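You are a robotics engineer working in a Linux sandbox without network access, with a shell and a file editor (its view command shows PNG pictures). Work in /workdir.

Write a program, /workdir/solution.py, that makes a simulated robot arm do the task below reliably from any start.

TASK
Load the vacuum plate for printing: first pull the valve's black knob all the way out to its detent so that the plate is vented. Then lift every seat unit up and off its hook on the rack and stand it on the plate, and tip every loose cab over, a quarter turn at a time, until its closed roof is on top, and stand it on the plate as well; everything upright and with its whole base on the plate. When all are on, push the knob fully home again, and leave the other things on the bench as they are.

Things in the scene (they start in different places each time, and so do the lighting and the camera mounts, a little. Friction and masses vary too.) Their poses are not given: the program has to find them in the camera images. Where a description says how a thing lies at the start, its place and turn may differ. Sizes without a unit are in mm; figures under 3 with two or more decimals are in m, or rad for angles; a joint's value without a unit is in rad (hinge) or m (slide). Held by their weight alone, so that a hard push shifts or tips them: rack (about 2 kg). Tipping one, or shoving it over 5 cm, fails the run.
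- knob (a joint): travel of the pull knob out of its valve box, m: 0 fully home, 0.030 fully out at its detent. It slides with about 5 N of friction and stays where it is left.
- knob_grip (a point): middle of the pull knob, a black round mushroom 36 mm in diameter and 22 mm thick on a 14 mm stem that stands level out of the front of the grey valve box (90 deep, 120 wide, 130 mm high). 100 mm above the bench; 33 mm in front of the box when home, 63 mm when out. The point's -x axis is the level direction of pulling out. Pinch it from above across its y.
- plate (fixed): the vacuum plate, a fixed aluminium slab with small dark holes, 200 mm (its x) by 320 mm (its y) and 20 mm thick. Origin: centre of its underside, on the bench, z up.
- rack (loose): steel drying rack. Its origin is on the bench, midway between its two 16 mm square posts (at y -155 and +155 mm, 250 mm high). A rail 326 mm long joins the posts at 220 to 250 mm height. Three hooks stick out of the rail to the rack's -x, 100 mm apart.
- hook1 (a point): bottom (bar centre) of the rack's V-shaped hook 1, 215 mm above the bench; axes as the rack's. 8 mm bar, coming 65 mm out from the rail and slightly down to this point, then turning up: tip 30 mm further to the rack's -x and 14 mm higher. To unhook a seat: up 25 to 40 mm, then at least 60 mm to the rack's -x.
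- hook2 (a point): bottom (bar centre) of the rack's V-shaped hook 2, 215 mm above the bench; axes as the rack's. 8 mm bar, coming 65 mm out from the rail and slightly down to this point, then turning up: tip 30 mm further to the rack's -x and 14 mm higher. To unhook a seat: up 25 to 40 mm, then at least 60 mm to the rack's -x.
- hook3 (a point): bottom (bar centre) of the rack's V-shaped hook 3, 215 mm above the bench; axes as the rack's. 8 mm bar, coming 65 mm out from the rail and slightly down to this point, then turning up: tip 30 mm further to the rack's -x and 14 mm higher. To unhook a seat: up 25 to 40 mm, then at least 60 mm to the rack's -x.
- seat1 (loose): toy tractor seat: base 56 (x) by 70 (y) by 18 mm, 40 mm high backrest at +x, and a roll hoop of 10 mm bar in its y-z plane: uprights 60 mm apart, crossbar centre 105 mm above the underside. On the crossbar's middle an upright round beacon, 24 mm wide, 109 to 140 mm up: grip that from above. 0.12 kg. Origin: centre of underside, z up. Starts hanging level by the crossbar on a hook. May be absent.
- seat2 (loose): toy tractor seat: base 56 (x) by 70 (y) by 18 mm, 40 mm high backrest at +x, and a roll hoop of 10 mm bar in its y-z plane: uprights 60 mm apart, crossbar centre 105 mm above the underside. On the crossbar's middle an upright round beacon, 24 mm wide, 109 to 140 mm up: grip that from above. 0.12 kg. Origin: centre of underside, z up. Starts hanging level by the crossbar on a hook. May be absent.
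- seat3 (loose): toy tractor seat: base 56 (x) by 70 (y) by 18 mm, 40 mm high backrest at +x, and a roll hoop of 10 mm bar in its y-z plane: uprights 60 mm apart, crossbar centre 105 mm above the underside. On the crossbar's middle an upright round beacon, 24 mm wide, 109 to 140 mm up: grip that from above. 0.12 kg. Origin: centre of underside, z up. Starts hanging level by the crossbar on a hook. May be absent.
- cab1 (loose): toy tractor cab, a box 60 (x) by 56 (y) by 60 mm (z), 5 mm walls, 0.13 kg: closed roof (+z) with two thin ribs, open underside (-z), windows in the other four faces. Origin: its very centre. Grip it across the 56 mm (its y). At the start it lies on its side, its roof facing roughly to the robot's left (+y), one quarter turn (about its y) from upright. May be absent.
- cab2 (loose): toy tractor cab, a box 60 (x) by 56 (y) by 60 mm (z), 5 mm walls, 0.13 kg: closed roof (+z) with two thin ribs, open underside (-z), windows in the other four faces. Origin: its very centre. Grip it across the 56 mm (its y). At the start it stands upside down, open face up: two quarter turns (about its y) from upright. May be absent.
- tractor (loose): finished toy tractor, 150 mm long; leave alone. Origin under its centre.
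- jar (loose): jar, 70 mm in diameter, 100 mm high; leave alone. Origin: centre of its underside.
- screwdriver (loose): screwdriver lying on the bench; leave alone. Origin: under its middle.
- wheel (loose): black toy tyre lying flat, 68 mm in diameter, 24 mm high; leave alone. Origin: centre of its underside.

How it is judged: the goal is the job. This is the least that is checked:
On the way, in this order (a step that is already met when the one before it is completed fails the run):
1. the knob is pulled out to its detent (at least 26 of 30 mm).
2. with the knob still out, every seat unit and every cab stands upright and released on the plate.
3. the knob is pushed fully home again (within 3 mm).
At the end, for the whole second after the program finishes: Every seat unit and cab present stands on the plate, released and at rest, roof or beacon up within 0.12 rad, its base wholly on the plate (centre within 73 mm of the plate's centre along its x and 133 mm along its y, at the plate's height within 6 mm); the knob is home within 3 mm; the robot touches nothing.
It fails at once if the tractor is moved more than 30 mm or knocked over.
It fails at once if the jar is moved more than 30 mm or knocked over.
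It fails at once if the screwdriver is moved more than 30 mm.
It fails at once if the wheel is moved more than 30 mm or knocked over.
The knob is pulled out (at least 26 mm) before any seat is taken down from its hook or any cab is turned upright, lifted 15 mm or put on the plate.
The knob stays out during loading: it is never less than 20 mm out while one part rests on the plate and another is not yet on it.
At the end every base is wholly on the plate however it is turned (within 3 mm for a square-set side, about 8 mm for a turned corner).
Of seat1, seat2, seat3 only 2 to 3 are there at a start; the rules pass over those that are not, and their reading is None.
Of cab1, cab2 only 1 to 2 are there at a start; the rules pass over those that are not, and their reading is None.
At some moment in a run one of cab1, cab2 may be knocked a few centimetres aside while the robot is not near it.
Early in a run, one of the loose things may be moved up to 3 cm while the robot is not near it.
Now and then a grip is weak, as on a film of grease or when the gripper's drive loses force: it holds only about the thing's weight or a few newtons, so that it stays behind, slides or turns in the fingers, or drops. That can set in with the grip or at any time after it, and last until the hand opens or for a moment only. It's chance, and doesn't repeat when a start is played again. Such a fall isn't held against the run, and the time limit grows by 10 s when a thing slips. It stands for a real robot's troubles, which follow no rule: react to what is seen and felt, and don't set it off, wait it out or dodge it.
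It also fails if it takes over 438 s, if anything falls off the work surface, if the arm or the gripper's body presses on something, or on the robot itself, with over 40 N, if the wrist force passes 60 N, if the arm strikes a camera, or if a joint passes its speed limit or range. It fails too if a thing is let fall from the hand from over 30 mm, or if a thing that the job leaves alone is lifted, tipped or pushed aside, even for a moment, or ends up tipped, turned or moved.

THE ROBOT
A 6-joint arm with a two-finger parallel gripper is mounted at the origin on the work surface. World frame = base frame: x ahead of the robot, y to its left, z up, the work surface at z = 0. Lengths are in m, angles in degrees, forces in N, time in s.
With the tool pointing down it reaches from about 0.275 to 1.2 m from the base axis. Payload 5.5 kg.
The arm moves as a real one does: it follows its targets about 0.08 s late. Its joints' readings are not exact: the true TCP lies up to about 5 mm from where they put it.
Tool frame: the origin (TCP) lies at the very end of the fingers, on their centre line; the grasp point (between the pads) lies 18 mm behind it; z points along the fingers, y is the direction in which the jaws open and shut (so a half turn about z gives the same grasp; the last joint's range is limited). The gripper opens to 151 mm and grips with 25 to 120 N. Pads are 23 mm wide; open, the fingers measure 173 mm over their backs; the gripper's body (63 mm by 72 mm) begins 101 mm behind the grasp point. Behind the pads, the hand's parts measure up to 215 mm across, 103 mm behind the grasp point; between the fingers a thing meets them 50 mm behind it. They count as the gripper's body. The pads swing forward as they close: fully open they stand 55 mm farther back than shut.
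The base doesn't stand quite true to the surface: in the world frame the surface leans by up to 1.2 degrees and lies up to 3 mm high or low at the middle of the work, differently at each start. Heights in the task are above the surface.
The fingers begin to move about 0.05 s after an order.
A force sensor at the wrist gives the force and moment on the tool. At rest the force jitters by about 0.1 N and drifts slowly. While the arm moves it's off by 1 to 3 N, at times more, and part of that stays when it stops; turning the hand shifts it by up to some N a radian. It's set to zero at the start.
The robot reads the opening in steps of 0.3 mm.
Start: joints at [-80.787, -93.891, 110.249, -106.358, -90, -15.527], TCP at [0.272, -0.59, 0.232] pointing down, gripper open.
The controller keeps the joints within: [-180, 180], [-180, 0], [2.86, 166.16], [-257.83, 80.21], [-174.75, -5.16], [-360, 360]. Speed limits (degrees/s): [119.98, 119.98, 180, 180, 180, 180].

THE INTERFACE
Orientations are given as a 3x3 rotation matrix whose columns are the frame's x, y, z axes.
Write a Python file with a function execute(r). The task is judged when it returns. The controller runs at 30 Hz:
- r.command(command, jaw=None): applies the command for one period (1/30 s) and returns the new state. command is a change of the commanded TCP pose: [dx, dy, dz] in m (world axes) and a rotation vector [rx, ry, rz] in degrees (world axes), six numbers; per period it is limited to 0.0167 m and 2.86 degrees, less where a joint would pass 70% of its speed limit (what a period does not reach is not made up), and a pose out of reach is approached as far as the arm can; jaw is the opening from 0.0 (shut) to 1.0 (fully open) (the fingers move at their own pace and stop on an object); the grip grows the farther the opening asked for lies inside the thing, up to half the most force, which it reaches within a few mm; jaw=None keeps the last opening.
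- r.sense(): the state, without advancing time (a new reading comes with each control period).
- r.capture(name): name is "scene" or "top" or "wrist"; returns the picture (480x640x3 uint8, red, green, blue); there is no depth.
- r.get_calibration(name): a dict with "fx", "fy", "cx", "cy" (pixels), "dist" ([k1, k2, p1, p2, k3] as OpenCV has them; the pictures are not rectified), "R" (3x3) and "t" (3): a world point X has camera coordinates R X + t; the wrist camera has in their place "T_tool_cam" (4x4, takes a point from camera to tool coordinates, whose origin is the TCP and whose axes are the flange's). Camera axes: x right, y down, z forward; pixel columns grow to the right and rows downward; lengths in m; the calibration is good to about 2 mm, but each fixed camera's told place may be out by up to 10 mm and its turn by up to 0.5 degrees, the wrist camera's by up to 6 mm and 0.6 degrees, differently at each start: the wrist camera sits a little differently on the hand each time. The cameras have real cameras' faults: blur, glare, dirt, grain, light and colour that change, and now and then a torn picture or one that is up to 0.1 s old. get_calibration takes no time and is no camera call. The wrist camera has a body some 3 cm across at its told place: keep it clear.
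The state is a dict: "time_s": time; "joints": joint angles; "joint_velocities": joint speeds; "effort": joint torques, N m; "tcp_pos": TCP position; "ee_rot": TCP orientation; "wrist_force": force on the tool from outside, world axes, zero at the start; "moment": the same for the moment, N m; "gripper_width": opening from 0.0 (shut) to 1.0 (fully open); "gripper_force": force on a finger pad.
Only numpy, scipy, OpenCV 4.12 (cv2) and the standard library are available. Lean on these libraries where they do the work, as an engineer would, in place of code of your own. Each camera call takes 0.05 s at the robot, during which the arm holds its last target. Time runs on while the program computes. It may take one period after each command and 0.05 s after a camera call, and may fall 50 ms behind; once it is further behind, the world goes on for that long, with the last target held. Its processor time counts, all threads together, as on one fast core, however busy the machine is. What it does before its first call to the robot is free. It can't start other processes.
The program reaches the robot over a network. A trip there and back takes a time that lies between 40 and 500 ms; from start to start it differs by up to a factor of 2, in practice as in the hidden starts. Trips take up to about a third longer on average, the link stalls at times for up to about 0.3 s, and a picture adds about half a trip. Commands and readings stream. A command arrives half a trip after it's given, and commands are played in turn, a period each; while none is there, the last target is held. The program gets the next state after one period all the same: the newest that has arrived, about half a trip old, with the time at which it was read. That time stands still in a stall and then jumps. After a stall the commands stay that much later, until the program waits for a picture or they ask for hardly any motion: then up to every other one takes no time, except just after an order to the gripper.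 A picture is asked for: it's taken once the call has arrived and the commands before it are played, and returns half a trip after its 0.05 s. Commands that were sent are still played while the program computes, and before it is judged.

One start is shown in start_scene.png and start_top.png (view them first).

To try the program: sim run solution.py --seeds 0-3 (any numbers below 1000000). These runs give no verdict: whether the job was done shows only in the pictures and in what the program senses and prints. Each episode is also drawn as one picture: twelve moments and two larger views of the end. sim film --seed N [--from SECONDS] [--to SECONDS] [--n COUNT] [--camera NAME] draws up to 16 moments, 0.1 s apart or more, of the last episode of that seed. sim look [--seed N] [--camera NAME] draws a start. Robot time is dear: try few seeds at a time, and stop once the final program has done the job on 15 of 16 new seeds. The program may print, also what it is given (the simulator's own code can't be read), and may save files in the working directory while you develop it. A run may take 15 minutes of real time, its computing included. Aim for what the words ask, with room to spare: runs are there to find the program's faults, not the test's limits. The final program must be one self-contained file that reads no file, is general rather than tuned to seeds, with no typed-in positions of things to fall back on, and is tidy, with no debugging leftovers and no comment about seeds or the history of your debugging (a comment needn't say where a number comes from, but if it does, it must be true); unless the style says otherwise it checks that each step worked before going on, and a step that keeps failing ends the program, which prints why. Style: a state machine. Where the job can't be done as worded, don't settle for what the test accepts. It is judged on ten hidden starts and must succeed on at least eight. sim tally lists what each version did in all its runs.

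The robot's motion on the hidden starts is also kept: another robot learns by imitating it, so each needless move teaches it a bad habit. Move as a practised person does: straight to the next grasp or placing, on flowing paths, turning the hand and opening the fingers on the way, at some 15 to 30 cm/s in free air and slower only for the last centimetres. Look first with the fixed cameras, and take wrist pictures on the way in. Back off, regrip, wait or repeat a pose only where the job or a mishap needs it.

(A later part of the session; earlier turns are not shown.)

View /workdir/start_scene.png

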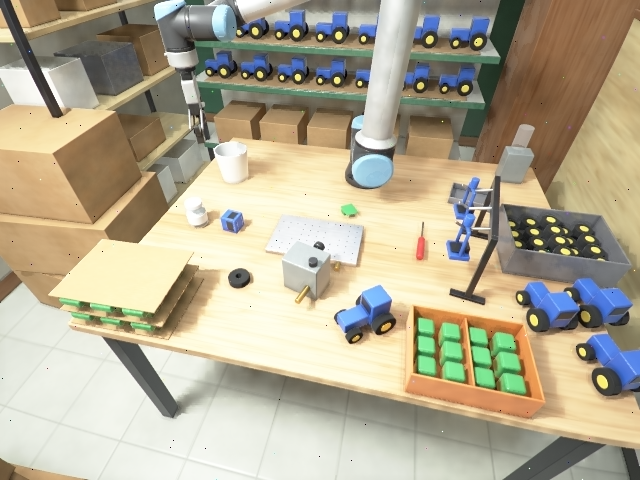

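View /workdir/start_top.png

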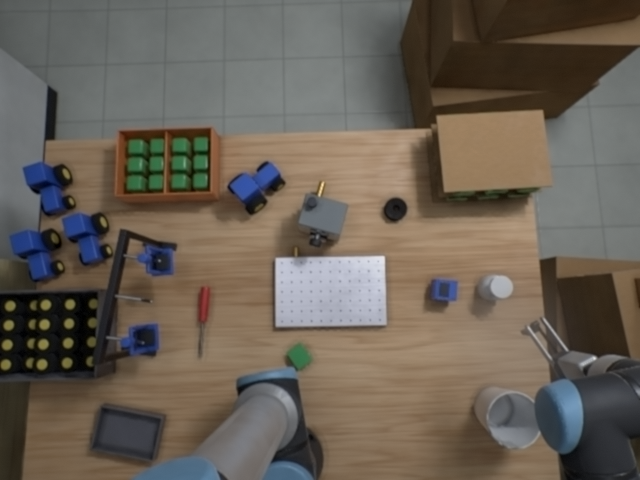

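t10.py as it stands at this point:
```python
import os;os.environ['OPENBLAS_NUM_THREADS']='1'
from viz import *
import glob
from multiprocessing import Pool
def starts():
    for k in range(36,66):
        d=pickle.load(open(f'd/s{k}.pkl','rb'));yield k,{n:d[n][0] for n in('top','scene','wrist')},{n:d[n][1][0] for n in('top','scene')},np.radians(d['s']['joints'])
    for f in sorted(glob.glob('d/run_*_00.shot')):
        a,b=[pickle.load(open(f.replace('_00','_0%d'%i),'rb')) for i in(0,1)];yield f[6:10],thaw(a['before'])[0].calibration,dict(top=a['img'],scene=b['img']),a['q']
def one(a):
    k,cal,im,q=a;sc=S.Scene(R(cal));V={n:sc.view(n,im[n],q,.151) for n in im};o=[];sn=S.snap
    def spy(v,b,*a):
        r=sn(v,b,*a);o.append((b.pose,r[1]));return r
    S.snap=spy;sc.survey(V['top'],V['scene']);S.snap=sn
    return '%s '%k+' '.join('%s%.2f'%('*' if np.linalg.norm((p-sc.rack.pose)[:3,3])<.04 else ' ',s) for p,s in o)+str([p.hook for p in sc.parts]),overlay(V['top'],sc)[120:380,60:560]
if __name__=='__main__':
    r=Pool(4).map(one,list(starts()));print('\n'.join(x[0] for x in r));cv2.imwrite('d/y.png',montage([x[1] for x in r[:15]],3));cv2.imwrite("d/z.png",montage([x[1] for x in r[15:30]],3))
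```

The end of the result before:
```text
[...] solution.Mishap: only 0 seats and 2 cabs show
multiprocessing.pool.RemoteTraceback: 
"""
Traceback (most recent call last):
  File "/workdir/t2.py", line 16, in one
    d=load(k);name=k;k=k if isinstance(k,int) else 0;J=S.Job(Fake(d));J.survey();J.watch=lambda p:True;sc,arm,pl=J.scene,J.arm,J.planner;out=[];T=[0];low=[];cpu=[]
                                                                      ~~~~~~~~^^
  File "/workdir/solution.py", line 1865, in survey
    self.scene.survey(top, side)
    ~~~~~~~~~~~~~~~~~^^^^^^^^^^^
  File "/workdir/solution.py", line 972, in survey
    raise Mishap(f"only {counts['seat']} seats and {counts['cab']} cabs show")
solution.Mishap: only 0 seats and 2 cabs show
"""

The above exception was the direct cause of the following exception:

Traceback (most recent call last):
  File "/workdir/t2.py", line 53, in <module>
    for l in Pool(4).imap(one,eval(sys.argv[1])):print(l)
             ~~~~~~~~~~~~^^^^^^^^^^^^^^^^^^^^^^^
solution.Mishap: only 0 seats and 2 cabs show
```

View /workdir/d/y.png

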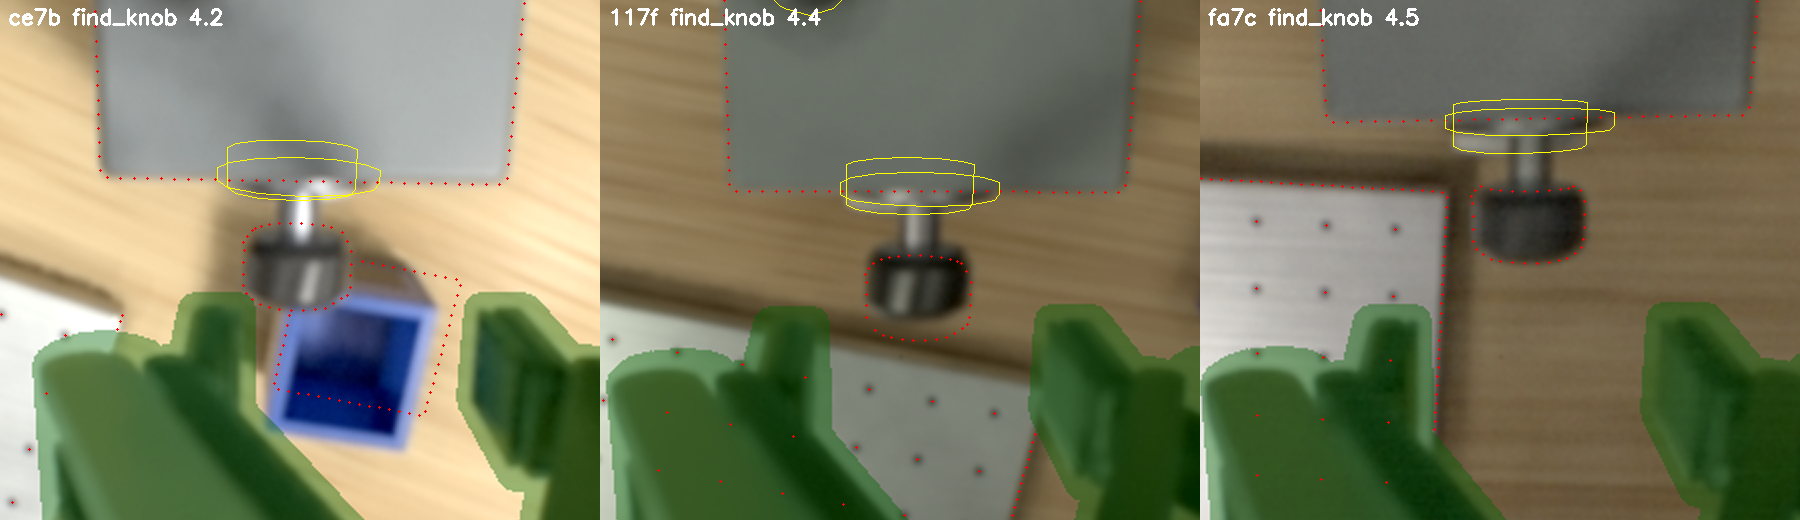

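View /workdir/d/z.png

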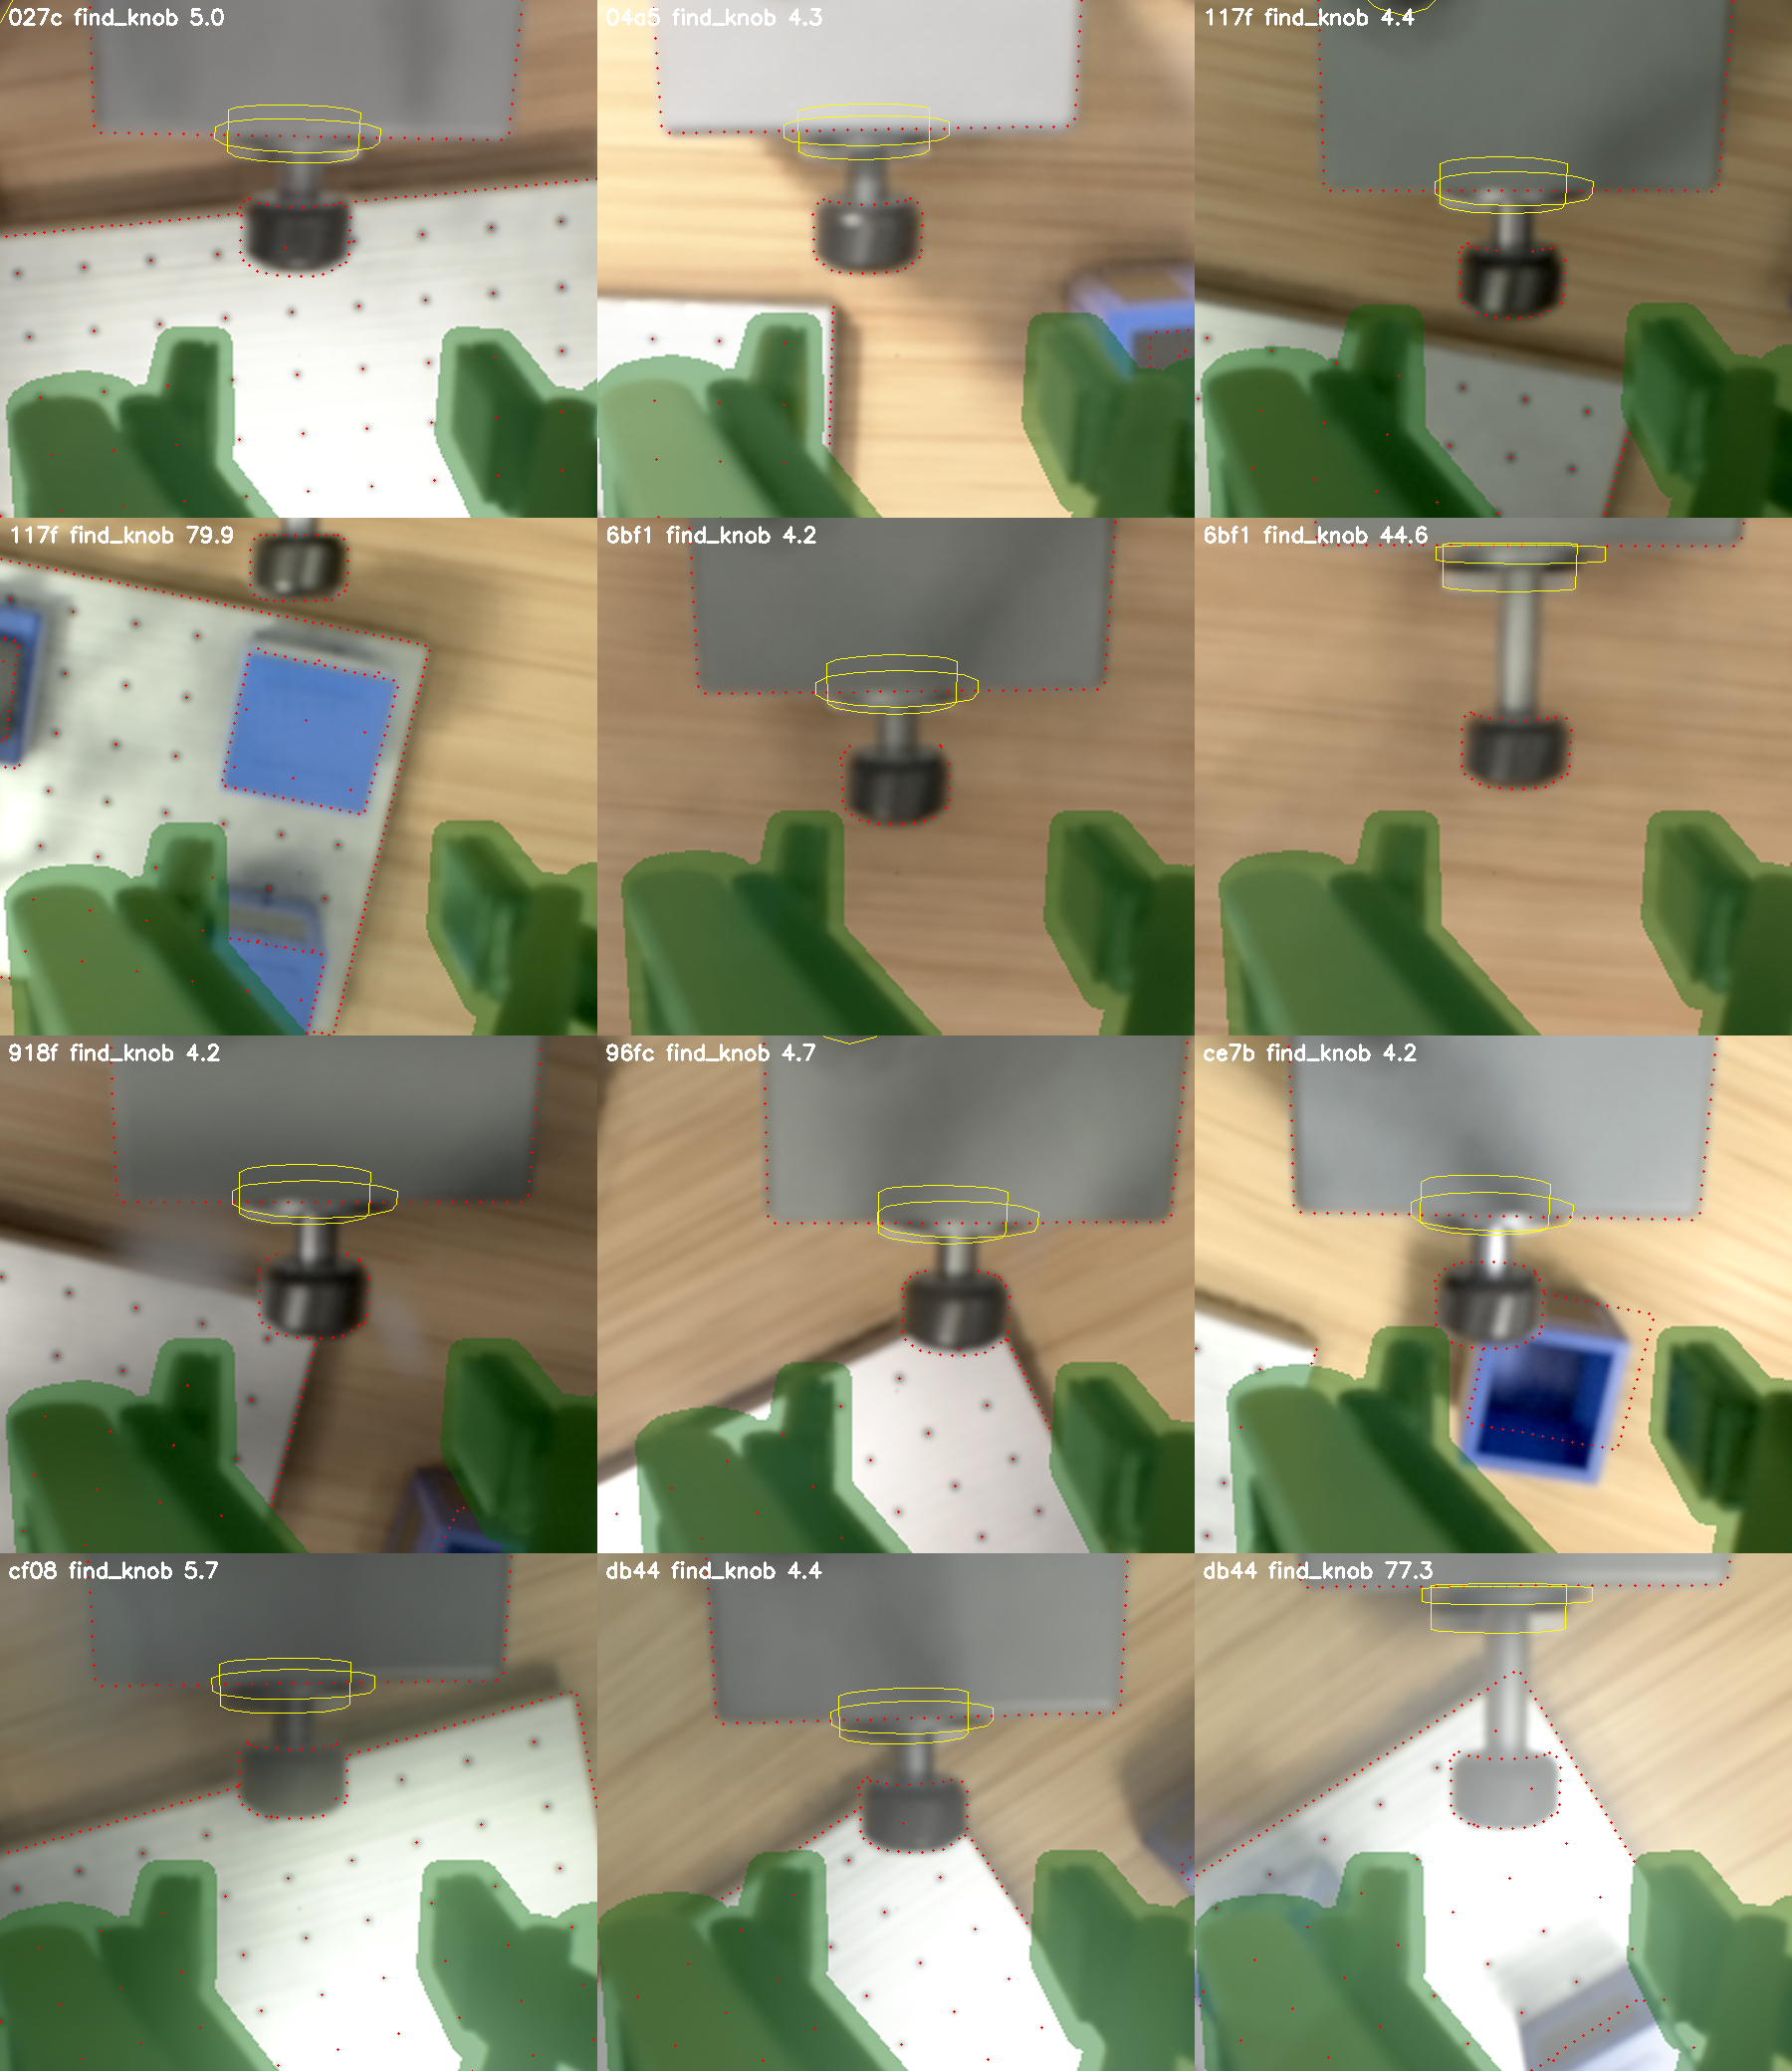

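```bash
cd /workdir && python3 - <<'E'
s=open('t10.py').read()
s=s.replace("    S.snap=spy;sc.survey(V['top'],V['scene']);S.snap=sn","""    S.snap=spy
    try: sc.survey(V['top'],V['scene'])
    except S.Mishap as e: k='%s FAIL %s'%(k,e)
    S.snap=sn;im=overlay(V['top'],sc)[120:380,60:560].copy();cv2.putText(im,str(k)[:7]+' '+' '.join(p.name[0]+('' if p.hook is not None else '%d'%round(p.pose[2,2])) for p in sc.parts),(200,20),0,.6,(0,0,0),2)""").replace(",overlay(V['top'],sc)[120:380,60:560]\n",",im\n")
open('t10.py','w').write(s)
E
timeout 600 python3 t10.py | head -30 | tr '\n' '|'
```

View /workdir/d/y.png

View /workdir/d/z.png

```text
36  0.72 *0.94  0.75[0, 1, 2, None]|37  0.74 *0.93  0.72[0, 1, 2, None]|38  0.71 *0.96  0.72[0, 1, 2, None]|39  0.90 *0.88  0.82[0, 1, 2, None]|40  0.73 *0.93  0.72[0, 1, 2, None, None]|41  0.85 *0.97  0.74[0, 1, 2, None, None]|42  0.86 *0.89  0.78[0, 1, 2, None, None]|43  0.84 *0.91  0.84[0, 1, 2, None, None]|44  0.84 *0.95  0.74[0, 1, 2, None]|45  0.74 *0.89  0.72[0, 1, 2, None]|46  0.75 *0.92  0.70[0, 1, 2, None, None]|47  0.82 *0.94  0.72[0, 1, 2, None, None]|48  0.77 *0.90  0.71[1, 2, None]|49  0.68 *0.83  0.56[1, 2, None]|50  0.76 *0.94  0.65[0, 1, 2, None, None]|51  0.72 *0.90  0.74[0, 1, 2, None, None]|52  0.80 *0.87  0.78[0, 1, 2, None, None]|53  0.79 *0.86  0.77[0, 2, None]|54  0.84 *0.96  0.76[0, 1, None]|55 FAIL only 0 seats and 2 cabs show  0.65  0.72 *0.85[None, None]|56  0.63 *0.88  0.79[1, 2, None, None]|57  0.70 *0.93  0.70[0, 1, 2, None, None]|58  0.60 *0.81  0.66[1, 2, None, None]|59  0.84 *0.91  0.80[0, 1, 2, None]|60  0.76 *0.87  0.74[1, 2, None, None]|61  0.62 *0.77  0.57[0, 1, None]|62  0.89 *0.93  0.80[0, 1, 2, None]|63  0.71 *0.95  0.72[0, 1, 2, None, None]|64  0.72 *0.86  0.70[0, 1, 2, None]|65  0.69 *0.83  0.69[0, 1, None]|
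```

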